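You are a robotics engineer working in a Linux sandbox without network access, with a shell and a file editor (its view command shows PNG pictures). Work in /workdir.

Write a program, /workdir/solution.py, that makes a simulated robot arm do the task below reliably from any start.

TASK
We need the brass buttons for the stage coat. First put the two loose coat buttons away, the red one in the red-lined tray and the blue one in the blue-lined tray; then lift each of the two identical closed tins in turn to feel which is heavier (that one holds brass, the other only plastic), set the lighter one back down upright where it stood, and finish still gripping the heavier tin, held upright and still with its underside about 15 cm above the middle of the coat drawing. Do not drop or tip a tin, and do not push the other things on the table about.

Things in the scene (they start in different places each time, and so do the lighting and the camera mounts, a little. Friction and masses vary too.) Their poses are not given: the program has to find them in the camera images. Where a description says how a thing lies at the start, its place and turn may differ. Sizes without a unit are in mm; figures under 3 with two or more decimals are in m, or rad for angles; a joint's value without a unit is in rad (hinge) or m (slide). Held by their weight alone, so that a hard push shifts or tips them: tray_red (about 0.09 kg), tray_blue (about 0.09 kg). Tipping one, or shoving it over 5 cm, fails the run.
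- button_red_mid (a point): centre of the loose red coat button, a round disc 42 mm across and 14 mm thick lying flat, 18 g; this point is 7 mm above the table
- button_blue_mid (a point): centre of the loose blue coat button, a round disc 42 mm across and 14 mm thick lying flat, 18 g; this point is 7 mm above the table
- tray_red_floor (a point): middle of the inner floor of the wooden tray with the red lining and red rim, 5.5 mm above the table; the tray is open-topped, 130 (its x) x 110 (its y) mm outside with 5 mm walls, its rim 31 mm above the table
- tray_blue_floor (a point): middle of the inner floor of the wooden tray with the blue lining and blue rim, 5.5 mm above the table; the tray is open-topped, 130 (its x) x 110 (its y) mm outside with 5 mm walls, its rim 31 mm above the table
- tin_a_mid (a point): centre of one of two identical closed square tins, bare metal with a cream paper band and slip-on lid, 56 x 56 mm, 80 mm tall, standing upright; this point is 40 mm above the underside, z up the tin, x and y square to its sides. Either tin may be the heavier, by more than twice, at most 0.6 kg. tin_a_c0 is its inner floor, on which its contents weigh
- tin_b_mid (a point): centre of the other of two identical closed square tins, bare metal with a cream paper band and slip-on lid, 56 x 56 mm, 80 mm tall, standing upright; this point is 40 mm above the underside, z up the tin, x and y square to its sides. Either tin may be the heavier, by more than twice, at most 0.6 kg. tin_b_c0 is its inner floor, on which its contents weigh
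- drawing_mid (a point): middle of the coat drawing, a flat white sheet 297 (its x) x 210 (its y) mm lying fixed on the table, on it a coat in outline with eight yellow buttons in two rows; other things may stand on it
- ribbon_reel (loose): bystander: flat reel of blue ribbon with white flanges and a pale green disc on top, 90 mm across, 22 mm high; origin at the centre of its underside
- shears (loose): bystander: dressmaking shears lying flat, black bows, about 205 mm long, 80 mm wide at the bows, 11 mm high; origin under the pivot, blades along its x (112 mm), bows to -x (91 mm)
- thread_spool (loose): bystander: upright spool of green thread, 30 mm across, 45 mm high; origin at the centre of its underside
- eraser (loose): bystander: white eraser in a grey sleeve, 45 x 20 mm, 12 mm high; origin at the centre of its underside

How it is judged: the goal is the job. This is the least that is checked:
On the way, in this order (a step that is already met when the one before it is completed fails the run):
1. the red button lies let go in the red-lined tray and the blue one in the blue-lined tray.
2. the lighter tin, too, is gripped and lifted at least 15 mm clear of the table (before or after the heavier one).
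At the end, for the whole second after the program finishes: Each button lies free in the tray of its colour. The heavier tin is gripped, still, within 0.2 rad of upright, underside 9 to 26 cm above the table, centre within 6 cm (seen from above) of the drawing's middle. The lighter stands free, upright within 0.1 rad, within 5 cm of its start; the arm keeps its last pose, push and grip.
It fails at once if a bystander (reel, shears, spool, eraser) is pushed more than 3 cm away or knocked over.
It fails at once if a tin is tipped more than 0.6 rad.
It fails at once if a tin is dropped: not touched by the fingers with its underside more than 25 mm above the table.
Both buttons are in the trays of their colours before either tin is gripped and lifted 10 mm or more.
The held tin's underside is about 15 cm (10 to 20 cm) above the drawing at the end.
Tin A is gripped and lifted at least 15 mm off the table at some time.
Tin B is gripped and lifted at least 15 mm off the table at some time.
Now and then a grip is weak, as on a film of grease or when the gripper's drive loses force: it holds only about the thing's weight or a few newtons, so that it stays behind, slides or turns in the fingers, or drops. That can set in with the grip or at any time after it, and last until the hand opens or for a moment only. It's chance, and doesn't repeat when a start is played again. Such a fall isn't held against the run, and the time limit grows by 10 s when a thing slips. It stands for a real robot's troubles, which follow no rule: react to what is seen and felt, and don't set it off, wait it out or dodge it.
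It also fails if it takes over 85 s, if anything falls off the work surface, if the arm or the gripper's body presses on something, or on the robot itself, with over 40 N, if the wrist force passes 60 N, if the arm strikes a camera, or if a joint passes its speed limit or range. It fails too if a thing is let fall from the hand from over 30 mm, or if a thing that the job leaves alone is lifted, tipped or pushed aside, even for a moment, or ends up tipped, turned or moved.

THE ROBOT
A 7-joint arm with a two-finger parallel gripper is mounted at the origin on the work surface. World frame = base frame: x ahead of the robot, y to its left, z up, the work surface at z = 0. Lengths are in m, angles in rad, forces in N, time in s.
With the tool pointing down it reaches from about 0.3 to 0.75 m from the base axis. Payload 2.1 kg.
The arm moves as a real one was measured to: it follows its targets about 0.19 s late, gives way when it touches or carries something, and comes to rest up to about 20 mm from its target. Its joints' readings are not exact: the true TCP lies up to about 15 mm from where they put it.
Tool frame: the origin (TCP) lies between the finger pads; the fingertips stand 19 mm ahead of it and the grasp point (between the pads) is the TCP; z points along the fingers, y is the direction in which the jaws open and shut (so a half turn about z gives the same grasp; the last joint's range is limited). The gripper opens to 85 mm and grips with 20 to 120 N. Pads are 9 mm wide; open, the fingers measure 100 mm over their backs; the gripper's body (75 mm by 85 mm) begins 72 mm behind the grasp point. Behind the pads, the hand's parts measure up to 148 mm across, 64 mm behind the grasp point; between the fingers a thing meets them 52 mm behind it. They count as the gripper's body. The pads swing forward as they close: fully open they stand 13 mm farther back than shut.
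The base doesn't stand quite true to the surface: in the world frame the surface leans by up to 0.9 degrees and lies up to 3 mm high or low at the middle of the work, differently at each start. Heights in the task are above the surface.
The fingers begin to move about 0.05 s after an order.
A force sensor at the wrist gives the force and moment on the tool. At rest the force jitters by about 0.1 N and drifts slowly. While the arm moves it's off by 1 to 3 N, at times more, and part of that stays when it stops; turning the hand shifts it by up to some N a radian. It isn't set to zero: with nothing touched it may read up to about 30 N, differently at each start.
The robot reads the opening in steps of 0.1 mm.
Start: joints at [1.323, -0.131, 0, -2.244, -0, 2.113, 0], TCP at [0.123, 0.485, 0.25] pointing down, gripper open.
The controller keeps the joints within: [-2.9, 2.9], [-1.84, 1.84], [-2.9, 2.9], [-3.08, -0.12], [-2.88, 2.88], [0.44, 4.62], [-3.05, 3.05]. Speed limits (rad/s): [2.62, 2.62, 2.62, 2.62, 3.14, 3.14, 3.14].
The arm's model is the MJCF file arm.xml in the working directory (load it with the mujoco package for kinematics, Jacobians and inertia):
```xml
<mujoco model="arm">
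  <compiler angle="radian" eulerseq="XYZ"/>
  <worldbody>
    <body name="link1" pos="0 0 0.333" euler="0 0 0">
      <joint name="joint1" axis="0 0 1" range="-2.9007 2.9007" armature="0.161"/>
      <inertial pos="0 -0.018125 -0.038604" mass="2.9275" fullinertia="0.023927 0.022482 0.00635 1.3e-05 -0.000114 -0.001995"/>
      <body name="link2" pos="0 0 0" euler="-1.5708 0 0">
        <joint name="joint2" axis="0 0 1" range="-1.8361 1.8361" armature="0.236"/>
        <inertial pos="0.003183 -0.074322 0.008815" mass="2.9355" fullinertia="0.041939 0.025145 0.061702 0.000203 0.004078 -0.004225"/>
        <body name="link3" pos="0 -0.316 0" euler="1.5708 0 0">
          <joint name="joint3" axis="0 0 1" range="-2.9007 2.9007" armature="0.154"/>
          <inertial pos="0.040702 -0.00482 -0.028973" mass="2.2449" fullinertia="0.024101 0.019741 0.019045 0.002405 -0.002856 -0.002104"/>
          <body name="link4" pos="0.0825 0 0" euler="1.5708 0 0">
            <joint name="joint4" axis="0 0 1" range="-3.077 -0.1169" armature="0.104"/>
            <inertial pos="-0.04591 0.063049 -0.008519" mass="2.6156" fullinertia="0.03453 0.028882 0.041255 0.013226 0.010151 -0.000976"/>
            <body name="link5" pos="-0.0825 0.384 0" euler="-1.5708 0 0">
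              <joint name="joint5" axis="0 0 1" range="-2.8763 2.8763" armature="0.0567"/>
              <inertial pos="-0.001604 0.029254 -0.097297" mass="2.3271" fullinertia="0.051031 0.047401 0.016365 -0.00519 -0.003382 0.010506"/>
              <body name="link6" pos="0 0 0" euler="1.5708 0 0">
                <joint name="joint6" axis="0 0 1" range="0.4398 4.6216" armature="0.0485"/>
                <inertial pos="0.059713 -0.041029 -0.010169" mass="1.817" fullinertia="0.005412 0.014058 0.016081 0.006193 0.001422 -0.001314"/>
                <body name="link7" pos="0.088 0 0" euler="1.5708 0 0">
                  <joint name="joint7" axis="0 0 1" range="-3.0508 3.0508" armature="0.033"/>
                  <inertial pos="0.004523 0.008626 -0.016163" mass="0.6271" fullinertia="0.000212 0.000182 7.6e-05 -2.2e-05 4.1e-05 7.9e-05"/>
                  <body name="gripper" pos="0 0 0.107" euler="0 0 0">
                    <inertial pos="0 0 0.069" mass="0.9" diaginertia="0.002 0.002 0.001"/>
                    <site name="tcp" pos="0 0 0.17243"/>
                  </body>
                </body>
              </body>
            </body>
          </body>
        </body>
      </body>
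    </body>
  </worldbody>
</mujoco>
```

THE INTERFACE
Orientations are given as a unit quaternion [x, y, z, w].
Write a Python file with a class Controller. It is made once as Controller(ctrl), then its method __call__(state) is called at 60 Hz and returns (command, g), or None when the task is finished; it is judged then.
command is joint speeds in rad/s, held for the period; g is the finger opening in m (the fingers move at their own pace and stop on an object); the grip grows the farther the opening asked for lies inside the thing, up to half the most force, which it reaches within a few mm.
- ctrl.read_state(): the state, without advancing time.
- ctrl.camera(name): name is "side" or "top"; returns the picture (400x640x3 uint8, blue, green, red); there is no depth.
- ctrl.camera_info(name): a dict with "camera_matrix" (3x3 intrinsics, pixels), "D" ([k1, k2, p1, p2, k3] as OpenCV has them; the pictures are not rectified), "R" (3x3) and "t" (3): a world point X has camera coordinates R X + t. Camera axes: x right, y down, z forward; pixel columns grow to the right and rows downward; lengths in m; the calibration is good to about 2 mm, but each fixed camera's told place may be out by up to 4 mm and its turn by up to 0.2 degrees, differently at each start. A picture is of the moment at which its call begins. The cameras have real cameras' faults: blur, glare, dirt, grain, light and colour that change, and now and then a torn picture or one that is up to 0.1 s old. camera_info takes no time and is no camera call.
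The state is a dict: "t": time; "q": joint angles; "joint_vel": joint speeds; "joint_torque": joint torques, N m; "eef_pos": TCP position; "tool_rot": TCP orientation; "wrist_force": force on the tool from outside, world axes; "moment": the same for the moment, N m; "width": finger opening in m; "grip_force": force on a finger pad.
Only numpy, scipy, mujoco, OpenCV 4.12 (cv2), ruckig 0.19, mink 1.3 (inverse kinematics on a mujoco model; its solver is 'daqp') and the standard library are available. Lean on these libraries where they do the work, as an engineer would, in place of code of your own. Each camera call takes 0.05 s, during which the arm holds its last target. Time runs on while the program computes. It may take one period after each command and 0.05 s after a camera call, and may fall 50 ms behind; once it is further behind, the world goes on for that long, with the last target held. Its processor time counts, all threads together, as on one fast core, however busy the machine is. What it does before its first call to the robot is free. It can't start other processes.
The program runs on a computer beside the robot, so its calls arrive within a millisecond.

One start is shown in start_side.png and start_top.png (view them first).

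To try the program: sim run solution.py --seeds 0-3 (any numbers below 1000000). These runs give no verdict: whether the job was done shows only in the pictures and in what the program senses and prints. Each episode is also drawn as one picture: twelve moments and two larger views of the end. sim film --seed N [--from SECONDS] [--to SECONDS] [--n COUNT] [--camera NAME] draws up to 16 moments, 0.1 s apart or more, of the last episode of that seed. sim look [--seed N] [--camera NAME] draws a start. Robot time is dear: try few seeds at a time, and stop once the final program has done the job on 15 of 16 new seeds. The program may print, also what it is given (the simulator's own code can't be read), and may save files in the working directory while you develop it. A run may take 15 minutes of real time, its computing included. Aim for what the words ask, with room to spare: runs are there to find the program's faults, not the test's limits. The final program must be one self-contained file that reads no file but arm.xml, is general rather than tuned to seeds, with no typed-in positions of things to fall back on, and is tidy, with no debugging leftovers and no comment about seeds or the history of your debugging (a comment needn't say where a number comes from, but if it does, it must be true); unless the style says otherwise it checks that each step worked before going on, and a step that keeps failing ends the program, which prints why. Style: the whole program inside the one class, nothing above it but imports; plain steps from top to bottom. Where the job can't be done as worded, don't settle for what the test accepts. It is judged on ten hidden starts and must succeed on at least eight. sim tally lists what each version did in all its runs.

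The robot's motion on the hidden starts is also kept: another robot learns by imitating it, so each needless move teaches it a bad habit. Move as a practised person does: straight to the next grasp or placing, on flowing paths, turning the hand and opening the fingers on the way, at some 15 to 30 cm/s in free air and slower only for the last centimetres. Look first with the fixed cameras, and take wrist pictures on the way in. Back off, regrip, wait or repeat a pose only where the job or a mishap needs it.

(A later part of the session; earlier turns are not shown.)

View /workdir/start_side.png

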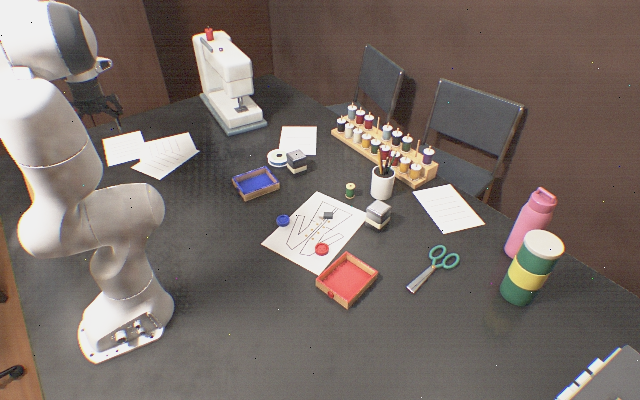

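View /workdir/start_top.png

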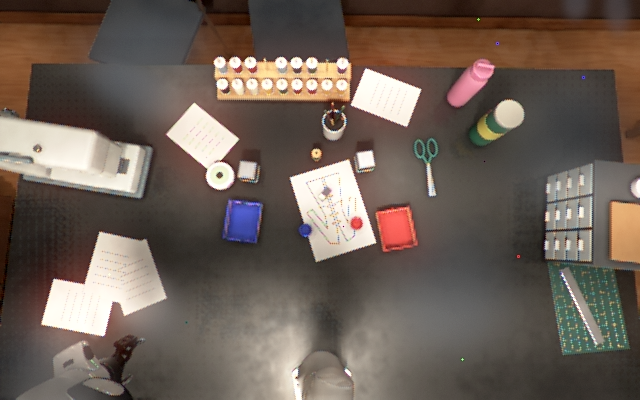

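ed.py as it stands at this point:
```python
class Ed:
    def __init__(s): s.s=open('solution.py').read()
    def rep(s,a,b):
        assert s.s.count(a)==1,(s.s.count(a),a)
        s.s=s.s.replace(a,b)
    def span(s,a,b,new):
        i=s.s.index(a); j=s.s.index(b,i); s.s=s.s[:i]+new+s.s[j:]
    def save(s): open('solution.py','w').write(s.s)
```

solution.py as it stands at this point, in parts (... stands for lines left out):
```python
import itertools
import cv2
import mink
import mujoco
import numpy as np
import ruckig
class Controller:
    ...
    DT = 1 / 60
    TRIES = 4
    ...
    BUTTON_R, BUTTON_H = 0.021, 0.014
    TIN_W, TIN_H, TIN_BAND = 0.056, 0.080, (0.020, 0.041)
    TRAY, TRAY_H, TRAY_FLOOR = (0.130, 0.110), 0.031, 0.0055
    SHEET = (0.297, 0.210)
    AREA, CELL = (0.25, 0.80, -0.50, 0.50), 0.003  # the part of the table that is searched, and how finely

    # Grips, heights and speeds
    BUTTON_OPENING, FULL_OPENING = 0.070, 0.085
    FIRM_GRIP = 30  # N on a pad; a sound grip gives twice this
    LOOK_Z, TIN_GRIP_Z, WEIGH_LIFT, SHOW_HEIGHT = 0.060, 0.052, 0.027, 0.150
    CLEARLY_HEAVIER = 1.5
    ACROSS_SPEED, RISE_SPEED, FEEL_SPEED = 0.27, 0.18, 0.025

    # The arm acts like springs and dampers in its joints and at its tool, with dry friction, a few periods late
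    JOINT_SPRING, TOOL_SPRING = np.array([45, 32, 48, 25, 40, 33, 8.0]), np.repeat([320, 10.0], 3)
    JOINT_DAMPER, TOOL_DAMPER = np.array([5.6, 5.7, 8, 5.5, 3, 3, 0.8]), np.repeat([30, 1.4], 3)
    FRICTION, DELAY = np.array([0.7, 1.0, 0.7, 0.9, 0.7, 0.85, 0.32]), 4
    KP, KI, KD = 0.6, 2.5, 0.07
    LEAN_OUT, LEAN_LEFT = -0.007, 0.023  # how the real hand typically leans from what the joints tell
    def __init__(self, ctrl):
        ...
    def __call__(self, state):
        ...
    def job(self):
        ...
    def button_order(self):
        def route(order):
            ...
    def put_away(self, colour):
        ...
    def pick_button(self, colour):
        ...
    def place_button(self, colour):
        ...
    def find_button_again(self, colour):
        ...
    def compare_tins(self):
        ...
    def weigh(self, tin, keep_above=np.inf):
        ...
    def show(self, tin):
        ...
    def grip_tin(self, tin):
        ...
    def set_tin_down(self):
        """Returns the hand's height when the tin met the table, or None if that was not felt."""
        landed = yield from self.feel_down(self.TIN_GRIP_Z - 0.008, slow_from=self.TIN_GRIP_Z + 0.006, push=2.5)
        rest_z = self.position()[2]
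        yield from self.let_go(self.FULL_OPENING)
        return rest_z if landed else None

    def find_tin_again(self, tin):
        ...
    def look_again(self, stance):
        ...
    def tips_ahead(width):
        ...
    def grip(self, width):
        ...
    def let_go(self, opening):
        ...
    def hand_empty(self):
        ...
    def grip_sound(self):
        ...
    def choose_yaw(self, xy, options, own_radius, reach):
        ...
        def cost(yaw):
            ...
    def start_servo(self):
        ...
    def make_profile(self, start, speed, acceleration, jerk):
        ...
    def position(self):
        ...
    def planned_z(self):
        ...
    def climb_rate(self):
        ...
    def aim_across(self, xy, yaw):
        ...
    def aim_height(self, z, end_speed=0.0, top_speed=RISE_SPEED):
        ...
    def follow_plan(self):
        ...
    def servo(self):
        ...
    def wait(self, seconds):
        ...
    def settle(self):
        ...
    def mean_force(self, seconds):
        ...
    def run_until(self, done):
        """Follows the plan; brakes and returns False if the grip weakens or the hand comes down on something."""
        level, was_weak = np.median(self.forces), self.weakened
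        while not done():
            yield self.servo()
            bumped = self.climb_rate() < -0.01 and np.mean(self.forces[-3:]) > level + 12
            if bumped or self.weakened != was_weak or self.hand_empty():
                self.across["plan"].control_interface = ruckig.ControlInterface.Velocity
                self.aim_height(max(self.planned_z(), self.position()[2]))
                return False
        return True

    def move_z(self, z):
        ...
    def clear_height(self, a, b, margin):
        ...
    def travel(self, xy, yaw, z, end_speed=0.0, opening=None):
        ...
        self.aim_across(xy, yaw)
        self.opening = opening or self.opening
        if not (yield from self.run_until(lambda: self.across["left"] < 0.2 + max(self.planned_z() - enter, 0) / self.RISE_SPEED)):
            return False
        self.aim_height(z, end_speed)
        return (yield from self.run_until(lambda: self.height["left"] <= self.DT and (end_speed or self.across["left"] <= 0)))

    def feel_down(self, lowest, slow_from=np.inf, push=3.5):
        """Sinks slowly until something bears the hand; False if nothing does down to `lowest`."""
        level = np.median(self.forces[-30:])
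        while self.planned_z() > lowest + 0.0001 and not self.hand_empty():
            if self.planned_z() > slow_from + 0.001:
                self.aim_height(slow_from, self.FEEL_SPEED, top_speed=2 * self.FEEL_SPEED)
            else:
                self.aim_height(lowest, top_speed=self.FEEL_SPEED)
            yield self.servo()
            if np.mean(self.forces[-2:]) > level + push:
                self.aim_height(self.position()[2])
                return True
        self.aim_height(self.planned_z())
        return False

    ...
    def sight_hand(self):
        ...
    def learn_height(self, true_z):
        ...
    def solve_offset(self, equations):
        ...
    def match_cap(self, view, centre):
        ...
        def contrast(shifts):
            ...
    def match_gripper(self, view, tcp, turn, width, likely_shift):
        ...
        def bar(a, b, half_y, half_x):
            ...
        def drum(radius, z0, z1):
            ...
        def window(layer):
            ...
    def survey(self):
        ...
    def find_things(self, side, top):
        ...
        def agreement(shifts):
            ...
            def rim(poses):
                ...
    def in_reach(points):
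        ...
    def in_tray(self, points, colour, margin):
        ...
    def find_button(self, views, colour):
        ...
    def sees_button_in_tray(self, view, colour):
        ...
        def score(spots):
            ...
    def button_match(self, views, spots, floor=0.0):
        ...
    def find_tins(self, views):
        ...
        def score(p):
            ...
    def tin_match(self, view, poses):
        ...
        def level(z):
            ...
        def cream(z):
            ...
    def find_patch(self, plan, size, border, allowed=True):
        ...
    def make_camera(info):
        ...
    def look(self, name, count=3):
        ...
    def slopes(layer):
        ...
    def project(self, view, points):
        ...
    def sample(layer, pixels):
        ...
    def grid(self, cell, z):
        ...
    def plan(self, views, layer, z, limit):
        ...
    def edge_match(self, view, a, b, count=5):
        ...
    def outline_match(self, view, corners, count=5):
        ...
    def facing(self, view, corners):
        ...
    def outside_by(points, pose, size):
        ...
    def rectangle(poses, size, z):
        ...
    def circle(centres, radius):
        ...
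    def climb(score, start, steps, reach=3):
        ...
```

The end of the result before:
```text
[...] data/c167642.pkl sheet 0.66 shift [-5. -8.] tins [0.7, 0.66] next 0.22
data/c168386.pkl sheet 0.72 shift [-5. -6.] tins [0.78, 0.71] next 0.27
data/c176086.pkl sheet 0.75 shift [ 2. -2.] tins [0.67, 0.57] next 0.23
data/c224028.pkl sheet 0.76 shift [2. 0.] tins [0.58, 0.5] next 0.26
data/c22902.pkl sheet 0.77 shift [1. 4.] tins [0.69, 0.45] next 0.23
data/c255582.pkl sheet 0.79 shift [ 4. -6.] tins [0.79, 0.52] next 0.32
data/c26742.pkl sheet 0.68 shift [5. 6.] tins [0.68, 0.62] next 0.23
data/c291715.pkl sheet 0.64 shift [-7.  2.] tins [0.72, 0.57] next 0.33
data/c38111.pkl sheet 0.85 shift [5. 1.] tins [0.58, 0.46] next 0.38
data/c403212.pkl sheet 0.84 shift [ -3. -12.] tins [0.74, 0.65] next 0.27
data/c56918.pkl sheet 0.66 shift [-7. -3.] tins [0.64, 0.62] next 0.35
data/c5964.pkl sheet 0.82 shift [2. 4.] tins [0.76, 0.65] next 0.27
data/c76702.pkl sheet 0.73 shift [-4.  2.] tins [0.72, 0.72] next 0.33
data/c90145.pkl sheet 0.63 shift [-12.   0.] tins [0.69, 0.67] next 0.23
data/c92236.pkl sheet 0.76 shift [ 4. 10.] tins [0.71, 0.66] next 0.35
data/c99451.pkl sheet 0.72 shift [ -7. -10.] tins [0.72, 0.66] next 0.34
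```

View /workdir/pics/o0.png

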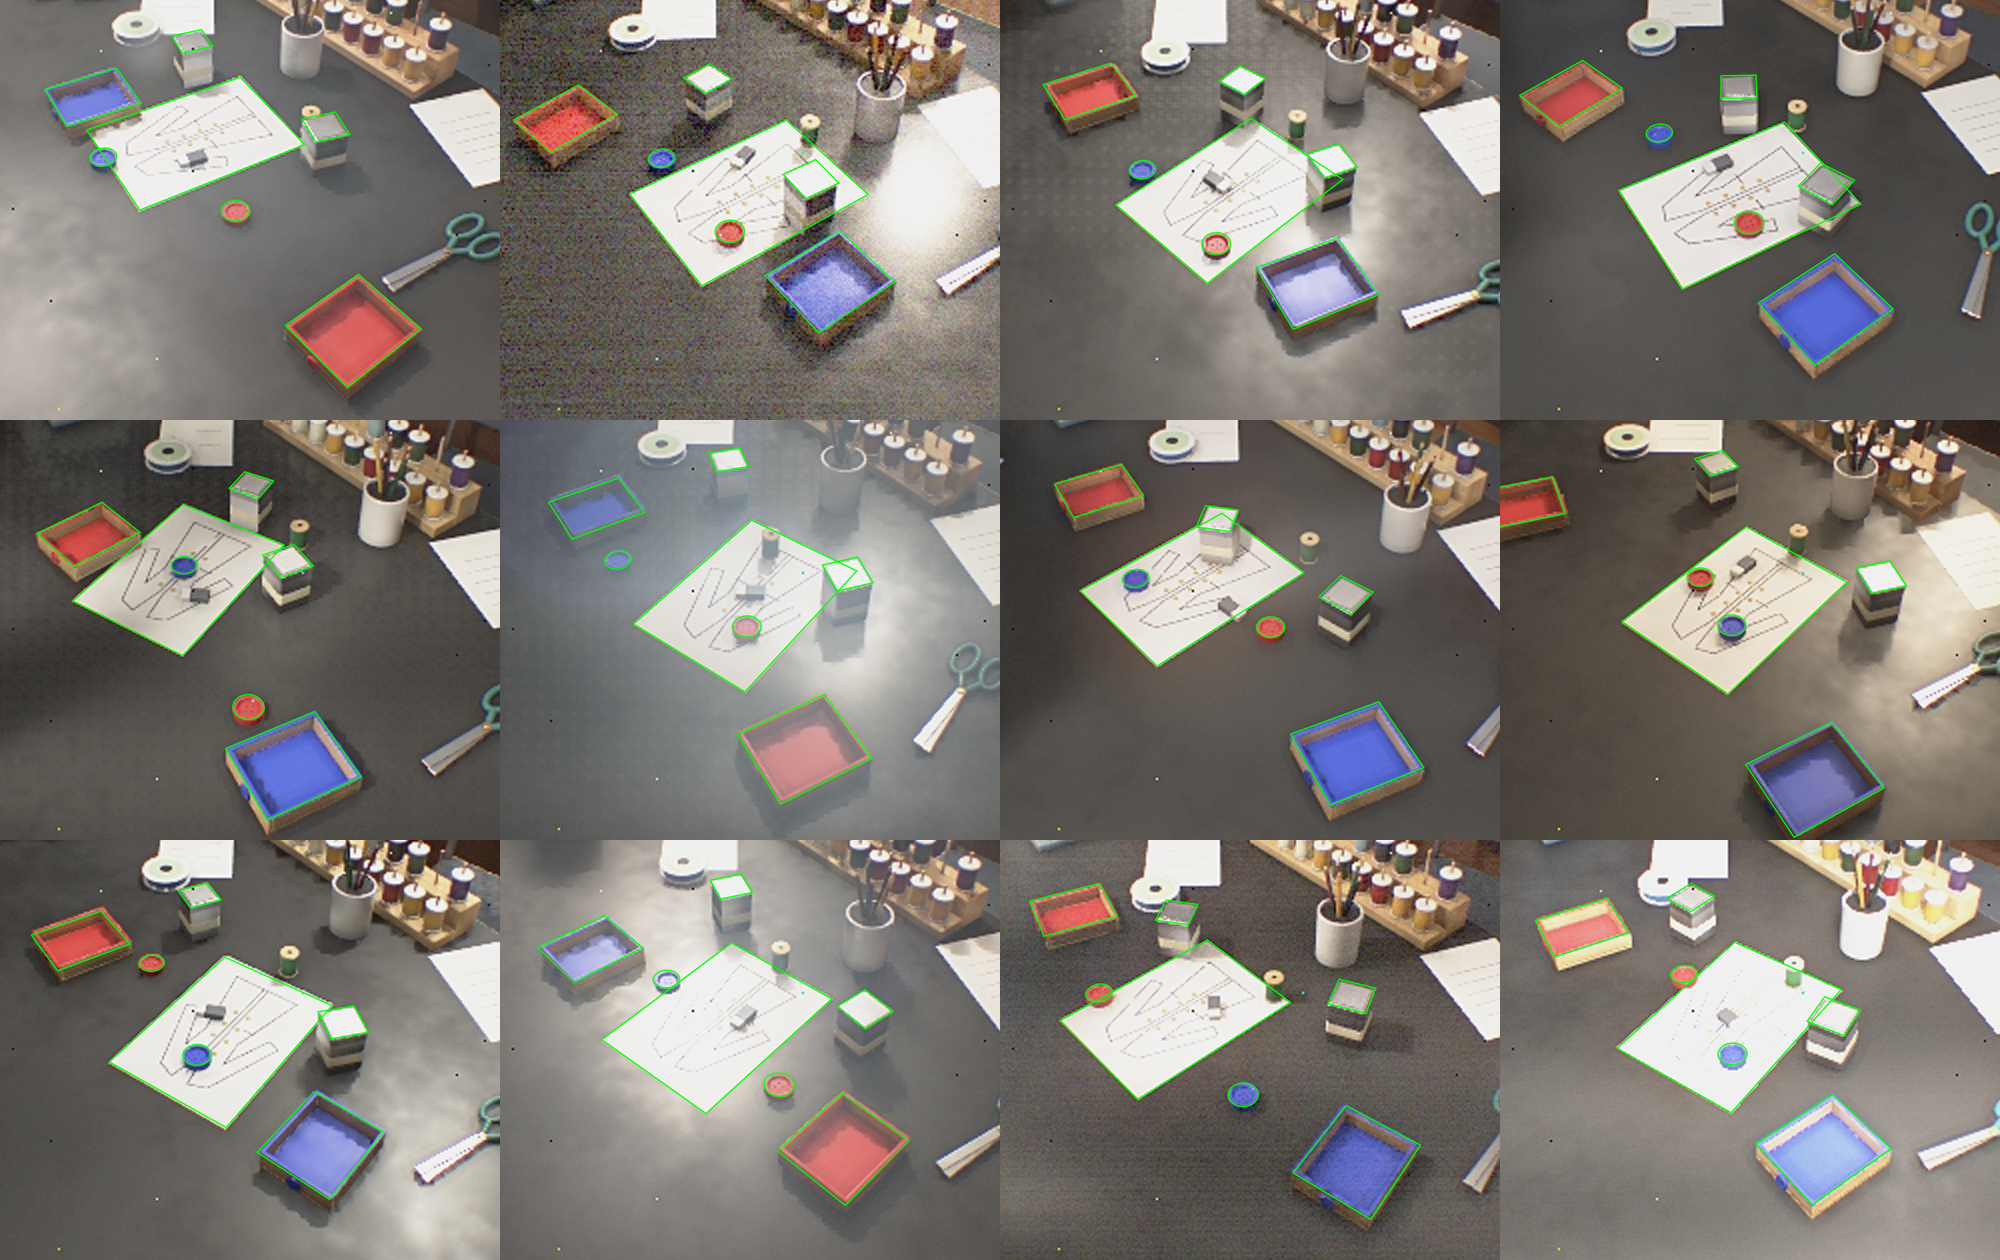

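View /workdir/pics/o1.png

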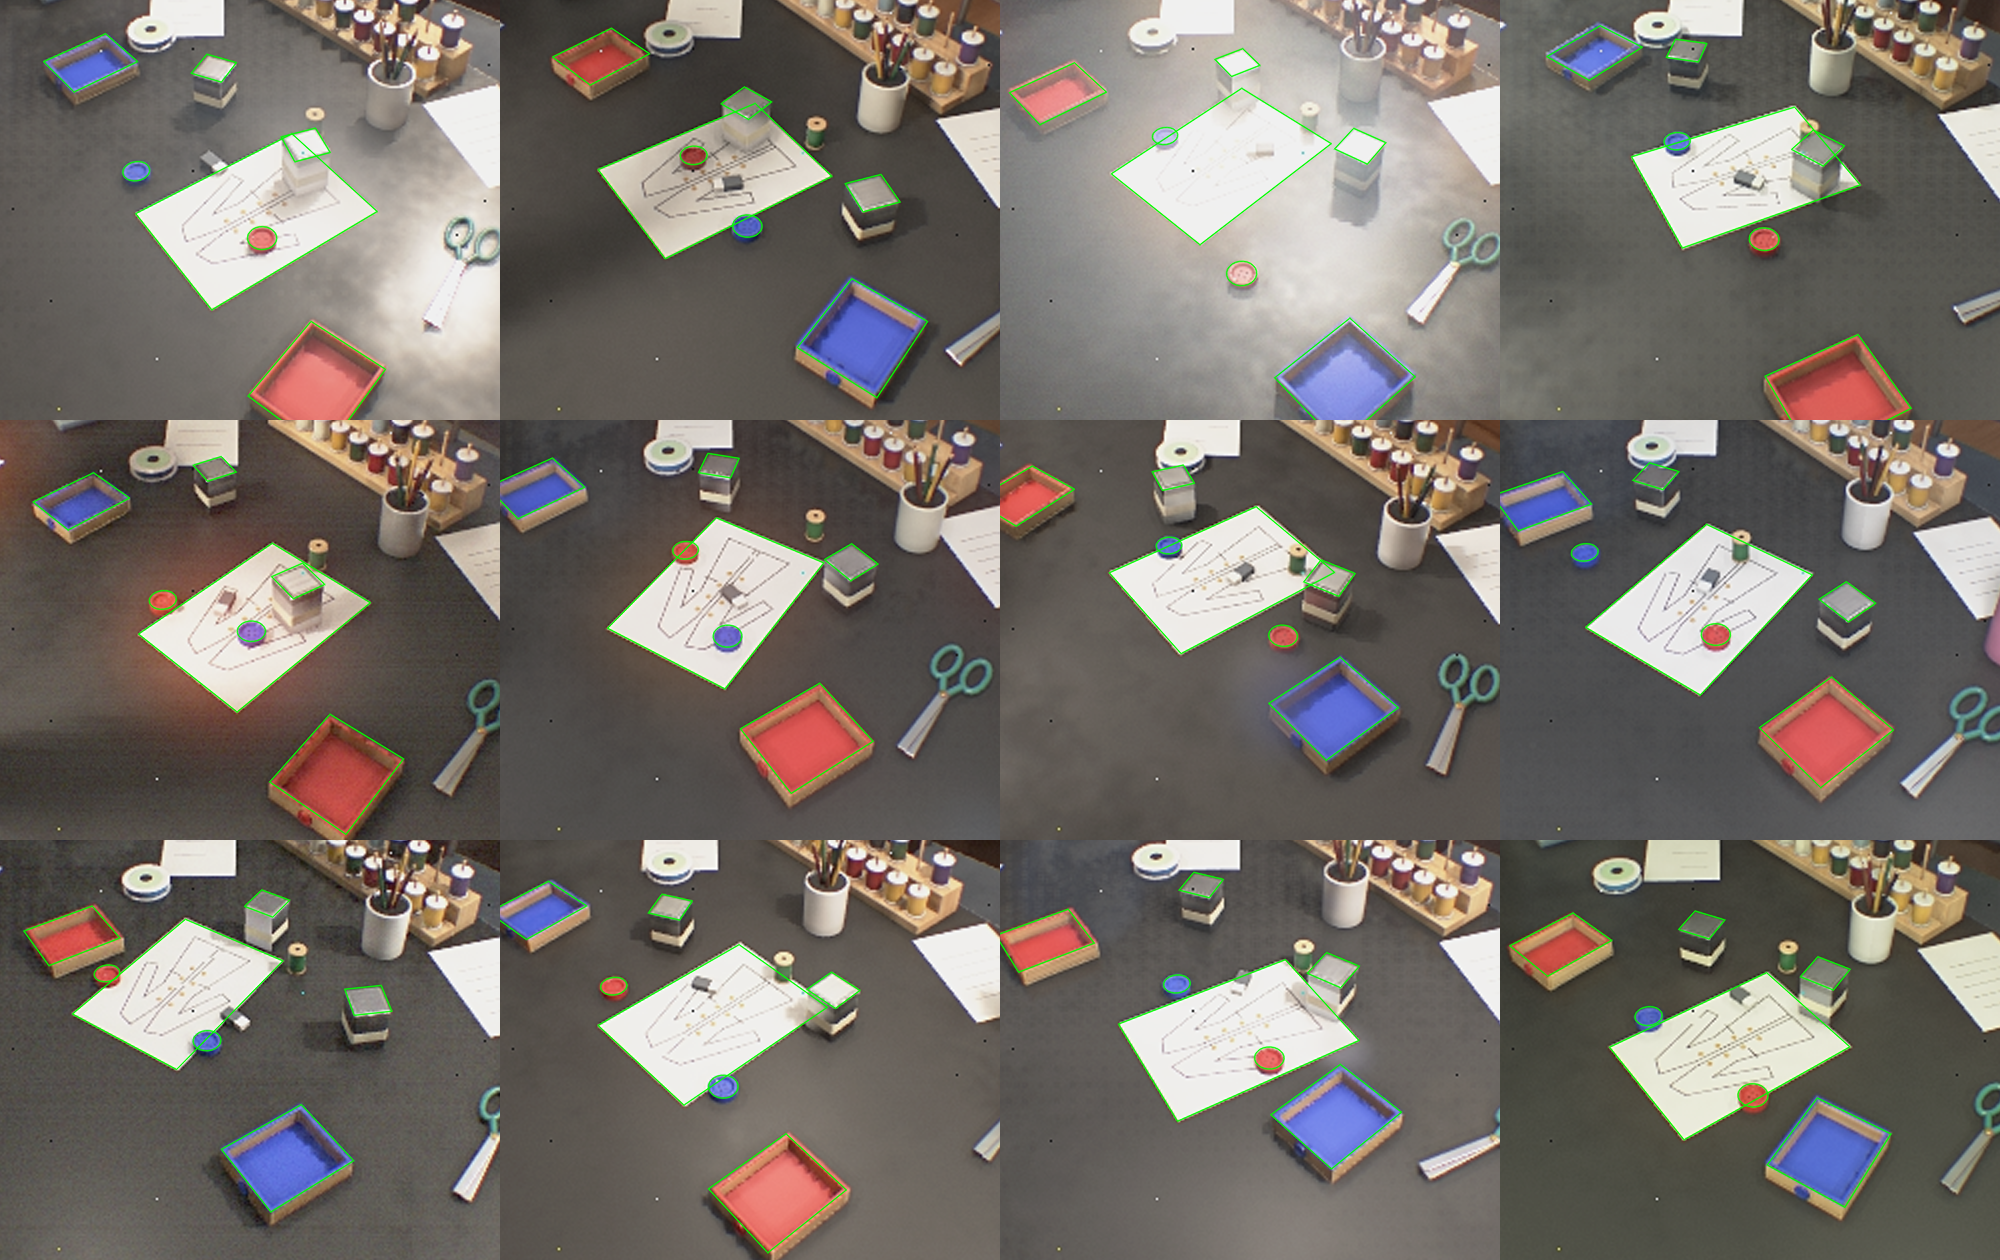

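```bash
cd /workdir; python - <<'E'
from ed import Ed
e=Ed()
e.rep("self.TIN_GRIP_Z - 0.008, slow_from=self.TIN_GRIP_Z + 0.006, push=2.5)","self.TIN_GRIP_Z - 0.010, slow_from=self.TIN_GRIP_Z + 0.006)")
e.rep("slow_from=np.inf, push=3.5):","slow_from=np.inf):")
e.rep("> level + push:","> level + self.TOUCH:")
e.rep("    LOOK_Z, TIN","    TOUCH, BUMP = 3.5, 12  # N at the wrist\n    LOOK_Z, TIN")
e.rep("> level + 12","> level + self.BUMP")
e.save()
E
sed -n 1,470p solution.py; awk 'length>125' solution.py | wc -l
```

```text
import itertools

import cv2
import mink
import mujoco
import numpy as np
import ruckig


class Controller:
    """Puts the buttons in their trays, weighs the tins and holds the heavier over the drawing.

    Places are given as the cameras see them, with the table at z = 0. `self.offset` is what must be
    added to the arm's own reading of the TCP to get there; it is measured by sight and by touch.
    The steps are generators that yield one command per control period.
    """

    DT = 1 / 60
    TRIES = 4

    # The things on the table
    BUTTON_R, BUTTON_H = 0.021, 0.014
    TIN_W, TIN_H, TIN_BAND = 0.056, 0.080, (0.020, 0.041)
    TRAY, TRAY_H, TRAY_FLOOR = (0.130, 0.110), 0.031, 0.0055
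    SHEET = (0.297, 0.210)
    AREA, CELL = (0.25, 0.80, -0.50, 0.50), 0.003  # the part of the table that is searched, and how finely

    # Grips, heights and speeds
    BUTTON_OPENING, FULL_OPENING = 0.070, 0.085
    FIRM_GRIP = 30  # N on a pad; a sound grip gives twice this
    TOUCH, BUMP = 3.5, 12  # N at the wrist
    LOOK_Z, TIN_GRIP_Z, WEIGH_LIFT, SHOW_HEIGHT = 0.060, 0.052, 0.027, 0.150
    CLEARLY_HEAVIER = 1.5
    ACROSS_SPEED, RISE_SPEED, FEEL_SPEED = 0.27, 0.18, 0.025

    # The arm acts like springs and dampers in its joints and at its tool, with dry friction, a few periods late
    JOINT_SPRING, TOOL_SPRING = np.array([45, 32, 48, 25, 40, 33, 8.0]), np.repeat([320, 10.0], 3)
    JOINT_DAMPER, TOOL_DAMPER = np.array([5.6, 5.7, 8, 5.5, 3, 3, 0.8]), np.repeat([30, 1.4], 3)
    FRICTION, DELAY = np.array([0.7, 1.0, 0.7, 0.9, 0.7, 0.85, 0.32]), 4
    KP, KI, KD = 0.6, 2.5, 0.07
    LEAN_OUT, LEAN_LEFT = -0.007, 0.023  # how the real hand typically leans from what the joints tell

    def __init__(self, ctrl):
        cv2.setNumThreads(1)
        self.ctrl = ctrl
        model = mujoco.MjModel.from_xml_path("arm.xml")
        self.arm = mink.Configuration(model)
        self.hand_task = mink.FrameTask("tcp", "site", position_cost=1.0, orientation_cost=0.5)
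        self.elbow_task = mink.PostureTask(model, cost=[0, 0, 0.5, 0, 0, 0, 0])
        self.elbow_task.set_target(np.zeros(7))
        self.cameras = {name: self.make_camera(ctrl.camera_info(name)) for name in ("side", "top")}
        self.state = None
        self.steps = self.job()

    def __call__(self, state):
        self.state = state
        try:
            return next(self.steps, None)
        except RuntimeError as problem:
            print(f"Stopped at {state['t']:.1f} s: {problem}")
            return None

    # ------------------------------------------------------------------ the job

    def job(self):
        self.start_servo()
        self.survey()

        for colour in self.button_order():
            yield from self.put_away(colour)

        yield from self.compare_tins()
        lighter, heavier = sorted(self.tins, key=lambda tin: tin["weight"])

        yield from self.show(heavier)
        print(f"Done: holding the tin of {heavier['weight']:.1f} N; the other weighs {lighter['weight']:.1f} N.")

    def button_order(self):
        def route(order):
            stops = [self.position()] + [place[c] for c in order for place in (self.buttons, self.trays)]
            return sum(np.linalg.norm(a[:2] - b[:2]) for a, b in itertools.pairwise(stops))
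        return min(("red", "blue"), ("blue", "red"), key=route)

    def put_away(self, colour):
        for _ in range(self.TRIES):
            if (yield from self.pick_button(colour)) and (yield from self.place_button(colour)):
                return
            print(f"The {colour} button is not in the fingers; looking for it.")
            if (yield from self.find_button_again(colour)) == "in its tray":
                return
        raise RuntimeError(f"could not get the {colour} button into its tray")

    def pick_button(self, colour):
        xy = self.buttons[colour]
        yaw = self.choose_yaw(xy, np.radians(np.arange(-90, 91, 10)), own_radius=0.030, reach=0.045)
        touch_z = self.tips_ahead(self.BUTTON_OPENING)
        if not self.hand_known:
            yield from self.travel(xy, yaw, self.LOOK_Z, opening=self.BUTTON_OPENING)
            yield from self.settle()
            self.sight_hand()
        if not (yield from self.travel(xy, yaw, touch_z + 0.011, self.FEEL_SPEED, self.BUTTON_OPENING)):
            return False
        if not (yield from self.feel_down(touch_z - 0.020)):
            raise RuntimeError("did not feel the table where it was seen")
        if self.position()[2] > touch_z + 0.010:  # the fingers stand on something else
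            self.hand_known = False
            return False
        self.learn_height(touch_z)

        # The fingertips swing forward as they close, so the hand eases up
        self.aim_across(xy, yaw)
        self.aim_height(self.tips_ahead(2 * self.BUTTON_R) + 0.0025)
        yield from self.wait(0.2)
        return (yield from self.grip(2 * self.BUTTON_R))

    def place_button(self, colour):
        tray, rest_z = self.trays[colour][:2], self.position()[2] + self.TRAY_FLOOR
        arrived = yield from self.travel(tray, self.yaw, rest_z + 0.015, self.FEEL_SPEED)
        if not arrived and self.weakened and not self.hand_empty():  # the button may hang lower now
            arrived = yield from self.travel(tray, self.yaw, rest_z + 0.032, self.FEEL_SPEED)
        landed = arrived and (yield from self.feel_down(rest_z - 0.020, slow_from=rest_z + 0.015))
        if self.hand_empty():
            return False
        if not landed:
            raise RuntimeError(f"could not bring the {colour} button to the floor of its tray")
        yield from self.let_go(2 * self.BUTTON_R + 0.014)
        return True

    def find_button_again(self, colour):
        self.held, self.opening = None, self.BUTTON_OPENING
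        over_tray = self.in_tray(self.position(), colour, -self.BUTTON_R)
        for stance in ("low", "high", "aside"):
            views = yield from self.look_again(stance)
            xy = self.find_button(views, colour)
            if xy is not None:
                self.buttons[colour] = xy
                return "on the table"
            if (stance == "aside" or stance == "high" and over_tray) and self.sees_button_in_tray(views[0], colour):
                return "in its tray"
        raise RuntimeError(f"cannot see the {colour} button")

    def compare_tins(self):
        for _ in range(2):
            first, second = sorted(self.tins, key=lambda tin: np.linalg.norm(tin["xy"] - self.position()[:2]))
            yield from self.weigh(first)
            yield from self.weigh(second, keep_above=self.CLEARLY_HEAVIER * first["weight"])
            low, high = sorted((first["weight"], second["weight"]))
            if high > self.CLEARLY_HEAVIER * low:
                return
            print(f"The tins feel alike ({low:.1f} N and {high:.1f} N).")
        raise RuntimeError("cannot tell which tin is heavier")

    def weigh(self, tin, keep_above=np.inf):
        """Lifts the tin, feels its weight and puts it back, unless it weighs more than `keep_above`."""
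        for _ in range(self.TRIES):
            if (yield from self.grip_tin(tin)):
                if (yield from self.move_z(self.position()[2] + self.WEIGH_LIFT)):
                    yield from self.settle()
                    tin["weight"] = self.tare - (yield from self.mean_force(0.3))
                    if self.grip_sound() and tin["weight"] > keep_above:
                        return
                    sound, top_z = self.grip_sound(), self.position()[2]
                else:
                    sound = False
                if not self.hand_empty():
                    # The way down to the table tells whether the tin really hung free
                    rest_z = yield from self.set_tin_down()
                    if sound and rest_z is not None and top_z - rest_z > 0.018:
                        return
                    print("The tin slipped; gripping it afresh.")
                    continue
            yield from self.find_tin_again(tin)
        raise RuntimeError("could not lift a tin")

    def show(self, tin):
        for _ in range(self.TRIES):
            if self.held or (yield from self.grip_tin(tin)):
                if (yield from self.travel(self.sheet[:2], self.yaw, self.TIN_GRIP_Z + self.SHOW_HEIGHT)):
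                    yield from self.settle()
                    load = self.tare - (yield from self.mean_force(0.2))
                    if self.grip_sound() and load > 0.5 * tin["weight"]:
                        return
                if not self.hand_empty():
                    print("The grip is failing; taking the tin back to grip it afresh.")
                    lowest_safe = min(self.planned_z(), self.TIN_GRIP_Z + 0.045)
                    if (yield from self.travel(tin["xy"], self.yaw, lowest_safe)):
                        yield from self.set_tin_down()
                        continue
            yield from self.find_tin_again(tin)
        raise RuntimeError("could not hold the heavier tin over the drawing")

    def grip_tin(self, tin):
        yaw = self.choose_yaw(tin["xy"], tin["yaw"] + np.arange(-2, 3) * np.pi / 2, own_radius=0.070, reach=0.070)
        if not (yield from self.travel(tin["xy"], yaw, self.TIN_GRIP_Z, opening=self.FULL_OPENING)):
            return False
        yield from self.settle()
        self.tare = yield from self.mean_force(0.1)
        return (yield from self.grip(self.TIN_W))

    def set_tin_down(self):
        """Returns the hand's height when the tin met the table, or None if that was not felt."""
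        landed = yield from self.feel_down(self.TIN_GRIP_Z - 0.010, slow_from=self.TIN_GRIP_Z + 0.006)
        rest_z = self.position()[2]
        yield from self.let_go(self.FULL_OPENING)
        return rest_z if landed else None

    def find_tin_again(self, tin):
        print("The tin is not in the fingers; looking for it.")
        if self.held and not self.hand_empty():
            raise RuntimeError("the tin in the hand ran into something")
        self.held, self.opening = None, self.FULL_OPENING
        other = next(t for t in self.tins if t is not tin)
        for stance in ("high", "aside"):
            for seen in self.find_tins((yield from self.look_again(stance))):
                if np.linalg.norm(seen["xy"] - other["xy"]) > self.TIN_W and seen["quality"] > 0.42:
                    tin.update(seen)
                    return
        raise RuntimeError("cannot see the tin standing upright")

    def look_again(self, stance):
        """New views, with the hand raised a little ("low") or more ("high"), or with the arm out of the way ("aside")."""
        if stance == "aside":
            yield from self.travel(self.home[:2], self.yaw, self.home[2])
        else:
            yield from self.move_z(max(self.planned_z(), 0.075 if stance == "low" else 0.19))
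        yield from self.settle()
        return [self.look(name) for name in (("side", "top") if stance == "aside" else ("side",))]

    # ------------------------------------------------------------------ the hand

    @staticmethod
    def tips_ahead(width):
        """How far the fingertips stand ahead of the TCP; they swing on links about 57 mm long."""
        return 0.019 - 0.0567 + np.sqrt(0.057 ** 2 - (width / 2 - 0.0057) ** 2)

    def grip(self, width):
        """Closes on a thing of this width, anew if the grip is weak; False if no such thing is there."""
        open_width = self.opening
        for _ in range(self.TRIES):
            widths = []
            while len(widths) < 1.5 / self.DT:
                self.opening = max(self.opening - 0.10 * self.DT, width - 0.020)
                yield self.servo()
                widths.append(self.state["width"])
                if len(widths) > 6 and abs(widths[-6] - widths[-1]) < 0.0003 and self.opening < width - 0.012:
                    break
            if abs(widths[-1] - width) > 0.009:
                return False
            if self.state["grip_force"] > self.FIRM_GRIP:
                self.held, self.weakened = width, False
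                return True
            print("The grip is weak; gripping afresh.")
            yield from self.let_go(open_width)
        raise RuntimeError("the fingers do not grip firmly")

    def let_go(self, opening):
        self.held, self.opening = None, opening
        for _ in range(round(1.0 / self.DT)):
            yield self.servo()
            if self.state["width"] > opening - 0.006:
                return
        raise RuntimeError("the fingers do not open")

    def hand_empty(self):
        """True if the fingers were holding something and have closed on nothing."""
        return self.held is not None and self.state["width"] < self.opening + 0.003

    def grip_sound(self):
        return not self.weakened and not self.hand_empty()

    def choose_yaw(self, xy, options, own_radius, reach):
        """The jaw direction that keeps the fingers farthest from other things, turning the wrist little."""
        cells = self.grid(self.CELL, 0)[..., :2]
        taken = self.clutter & (np.linalg.norm(cells - xy, axis=-1) > own_radius)
        for tin in self.tins:
            if np.linalg.norm(tin["xy"] - xy) > self.TIN_W:
                taken |= np.linalg.norm(cells - tin["xy"], axis=-1) < 0.06
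        away = cells[taken] - xy
        away = away[np.linalg.norm(away, axis=1) < reach + 0.035]
        bearing = np.arctan2(xy[1], xy[0])

        def cost(yaw):
            along = abs(away @ [-np.sin(yaw), np.cos(yaw)])
            gap = np.hypot(np.maximum(along - reach, 0), away @ [np.cos(yaw), np.sin(yaw)]).min(initial=0.035)
            return 10 * (1 - gap / 0.035) ** 2 + (yaw - bearing) ** 2 + 0.3 * (yaw - self.yaw) ** 2
        return min(options, key=cost)

    # ------------------------------------------------------------------ moving

    def start_servo(self):
        self.offset, self.hand_known, self.sighting = np.zeros(3), False, []
        self.held, self.weakened, self.opening = None, False, self.FULL_OPENING
        self.home = self.position()
        self.forces = [self.state["wrist_force"][2]]
        self.sent = np.array(self.state["q"], float)
        self.arm.update(self.sent)
        pose = self.arm.get_transform_frame_to_world("tcp", "site").as_matrix()
        self.yaw = np.arctan2(pose[1, 0], pose[0, 0])
        self.across = self.make_profile([*pose[:2, 3], self.yaw], [self.ACROSS_SPEED] * 2 + [1.3], [0.7, 0.7, 3], [3.5, 3.5, 15])
        self.height = self.make_profile([pose[2, 3]], [self.RISE_SPEED], [0.7], [4.0])
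        for _ in range(3):
            self.follow_plan()
        self.lead, self.trim = np.zeros(7), self.sent - self.arm.q
        self.history = [(self.arm.q, np.zeros(7))] * (self.DELAY + 1)

    def make_profile(self, start, speed, acceleration, jerk):
        plan = ruckig.InputParameter(len(start))
        plan.current_position = plan.target_position = start
        plan.max_velocity, plan.max_acceleration, plan.max_jerk = speed, acceleration, jerk
        plan.synchronization = ruckig.Synchronization.Phase
        return {"otg": ruckig.Ruckig(len(start), self.DT), "plan": plan, "out": ruckig.OutputParameter(len(start)), "left": 0.0}

    def position(self):
        return self.state["eef_pos"] + self.offset

    def planned_z(self):
        return self.height["plan"].current_position[0] + self.offset[2]

    def climb_rate(self):
        return self.height["plan"].current_velocity[0]

    def aim_across(self, xy, yaw):
        plan, self.yaw = self.across["plan"], yaw
        goal = xy - self.offset[:2]
        way = abs(goal - plan.current_position[:2]) + 1e-6
        plan.max_velocity = [self.ACROSS_SPEED * way.max() / np.linalg.norm(way)] * 2 + [plan.max_velocity[2]]
        plan.control_interface = ruckig.ControlInterface.Position
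        plan.target_position, self.across["left"] = [*goal, yaw], np.inf

    def aim_height(self, z, end_speed=0.0, top_speed=RISE_SPEED):
        plan = self.height["plan"]
        plan.target_position, plan.target_velocity = [z - self.offset[2]], [-end_speed]
        plan.max_velocity, self.height["left"] = [top_speed], np.inf

    def follow_plan(self):
        """Moves the model arm one period along the planned path; returns its joint speeds."""
        for profile in (self.across, self.height):
            out = profile["out"]
            profile["otg"].update(profile["plan"], out)
            out.pass_to_input(profile["plan"])
            profile["left"] = out.trajectory.duration - out.time
        (x, y, yaw), (z,) = self.across["plan"].current_position, self.height["plan"].current_position
        self.hand_task.set_target(mink.SE3(np.array([0, np.cos(yaw / 2), np.sin(yaw / 2), 0, x, y, z])))
        speed = mink.solve_ik(self.arm, [self.hand_task, self.elbow_task], self.DT, "daqp", damping=1e-6)
        self.arm.integrate_inplace(speed, self.DT)
        return speed

    def servo(self):
        """The command for one period: the joint speeds that keep the real arm with the model."""
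        speed = self.follow_plan()
        (due, due_speed), (_, last_speed) = self.history[0], self.history[-1]
        self.history = self.history[1:] + [(self.arm.q, speed)]

        # Lead the path by the stretch that the arm's springs need to follow it, and trim away what error is left
        jacobian = self.arm.get_frame_jacobian("tcp", "site")
        spring = np.diag(self.JOINT_SPRING) + jacobian.T * self.TOOL_SPRING @ jacobian
        damper = np.diag(self.JOINT_DAMPER) + jacobian.T * self.TOOL_DAMPER @ jacobian
        torque = self.arm.get_inertia_matrix() @ (speed - last_speed) / self.DT + self.FRICTION * np.tanh(speed / 0.02)
        self.lead += 0.6 * (np.linalg.solve(spring, torque + damper @ speed) - self.lead)
        error = due - self.state["q"]
        self.trim = np.clip(self.trim + self.KI * error * self.DT, -0.15, 0.15)
        target = self.arm.q + self.lead + self.trim + self.KP * error + self.KD * (due_speed - self.state["joint_vel"])
        command = np.clip((target - self.sent) / self.DT, -2.0, 2.0)
        self.sent = self.sent + command * self.DT

        self.forces = self.forces[-59:] + [self.state["wrist_force"][2]]
        if self.held and self.state["grip_force"] < self.FIRM_GRIP:
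            self.weakened = True
        return command, self.opening

    def wait(self, seconds):
        for _ in range(round(seconds / self.DT)):
            yield self.servo()

    def settle(self):
        """Waits the moment that the arm needs to come to rest."""
        for _ in range(round(0.8 / self.DT)):
            yield self.servo()
            if abs(self.state["joint_vel"][:6]).max() < 0.02 and abs(self.history[0][1]).max() < 0.005:
                return

    def mean_force(self, seconds):
        yield from self.wait(seconds)
        return np.mean(self.forces[-round(seconds / self.DT):])

    def run_until(self, done):
        """Follows the plan; brakes and returns False if the grip weakens or the hand comes down on something."""
        level, was_weak = np.median(self.forces), self.weakened
        while not done():
            yield self.servo()
            bumped = self.climb_rate() < -0.01 and np.mean(self.forces[-3:]) > level + self.BUMP
            if bumped or self.weakened != was_weak or self.hand_empty():
                self.across["plan"].control_interface = ruckig.ControlInterface.Velocity
                self.aim_height(max(self.planned_z(), self.position()[2]))
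                return False
        return True

    def move_z(self, z):
        self.aim_height(z)
        return (yield from self.run_until(lambda: self.height["left"] <= 0))

    def clear_height(self, a, b, margin):
        """The TCP height at which hand and load pass over all that stands near the line from a to b."""
        line = np.linspace(a, b, 30)
        near_tin = any(np.linalg.norm(line - tin["xy"], axis=1).min() < 0.12 for tin in self.tins)
        hanging = self.TIN_GRIP_Z if self.held == self.TIN_W else self.tips_ahead(0)
        return (self.TIN_H if near_tin else self.TRAY_H) + hanging + margin

    def travel(self, xy, yaw, z, end_speed=0.0, opening=None):
        """Goes up, across and down to z in one curve, setting the fingers on the way."""
        here, enter = self.position()[:2], z + 0.005
        if np.linalg.norm(xy - here) > 0.025:
            cruise = max(self.clear_height(here, xy, 0.030), z)
            leave, enter = self.clear_height(here, here, 0.005), self.clear_height(xy, xy, 0.008)
            self.aim_height(cruise, top_speed=self.RISE_SPEED if cruise > self.planned_z() else 0.11)
            if not (yield from self.run_until(lambda: self.planned_z() + 0.15 * self.climb_rate() > leave)):
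                return False
        self.aim_across(xy, yaw)
        self.opening = opening or self.opening
        if not (yield from self.run_until(lambda: self.across["left"] < 0.2 + max(self.planned_z() - enter, 0) / self.RISE_SPEED)):
            return False
        self.aim_height(z, end_speed)
        return (yield from self.run_until(lambda: self.height["left"] <= self.DT and (end_speed or self.across["left"] <= 0)))

    def feel_down(self, lowest, slow_from=np.inf):
        """Sinks slowly until something bears the hand; False if nothing does down to `lowest`."""
        level = np.median(self.forces[-30:])
        while self.planned_z() > lowest + 0.0001 and not self.hand_empty():
            if self.planned_z() > slow_from + 0.001:
                self.aim_height(slow_from, self.FEEL_SPEED, top_speed=2 * self.FEEL_SPEED)
            else:
                self.aim_height(lowest, top_speed=self.FEEL_SPEED)
            yield self.servo()
            if np.mean(self.forces[-2:]) > level + self.TOUCH:
                self.aim_height(self.position()[2])
                return True
        self.aim_height(self.planned_z())
        return False

    # ------------------------------------------------------------------ where the hand really is

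    def sight_hand(self):
        """Sets the offset from the gripper's outline in the side picture and the wrist's dark cap in the top one."""
        for _ in range(self.TRIES):
            top, side = self.look("top"), self.look("side")
            state = self.ctrl.read_state()
            tcp = state["eef_pos"]
            out = np.r_[tcp[:2], 0] / np.linalg.norm(tcp[:2])
            lean = mink.SO3.exp(self.LEAN_LEFT * out - self.LEAN_OUT * np.cross([0, 0, 1], out))
            turn = (lean @ mink.SO3(np.roll(state["tool_rot"], 1))).as_matrix()

            # Each equation is (row, value, spread), with row @ offset = value
            self.sighting = [(axis, 0.0, 0.010) for axis in np.eye(3)]
            cap_shift, quality = self.match_cap(top, tcp - 0.346 * turn[:, 2])
            if quality > 0.25:
                self.sighting += [(axis, axis @ cap_shift, 0.003) for axis in np.eye(3)[:2]]
            self.solve_offset(self.sighting)

            body = tcp - 0.08 * turn[:, 2]
            pixels_per_metre = (self.project(side, body + 0.01 * np.eye(3)) - self.project(side, body)).T / 0.01
            shift, quality = self.match_gripper(side, tcp, turn, state["width"], pixels_per_metre @ self.offset)
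            if quality > 0.12:
                self.sighting += [(row, value, 0.2 / quality) for row, value in zip(pixels_per_metre, shift)]
                self.solve_offset(self.sighting)
                return
        raise RuntimeError("cannot see the gripper")

    def learn_height(self, true_z):
        """Takes in a touch of the table; the first one also settles how far away the side camera saw the hand."""
        rise = true_z - self.state["eef_pos"][2]
9
```

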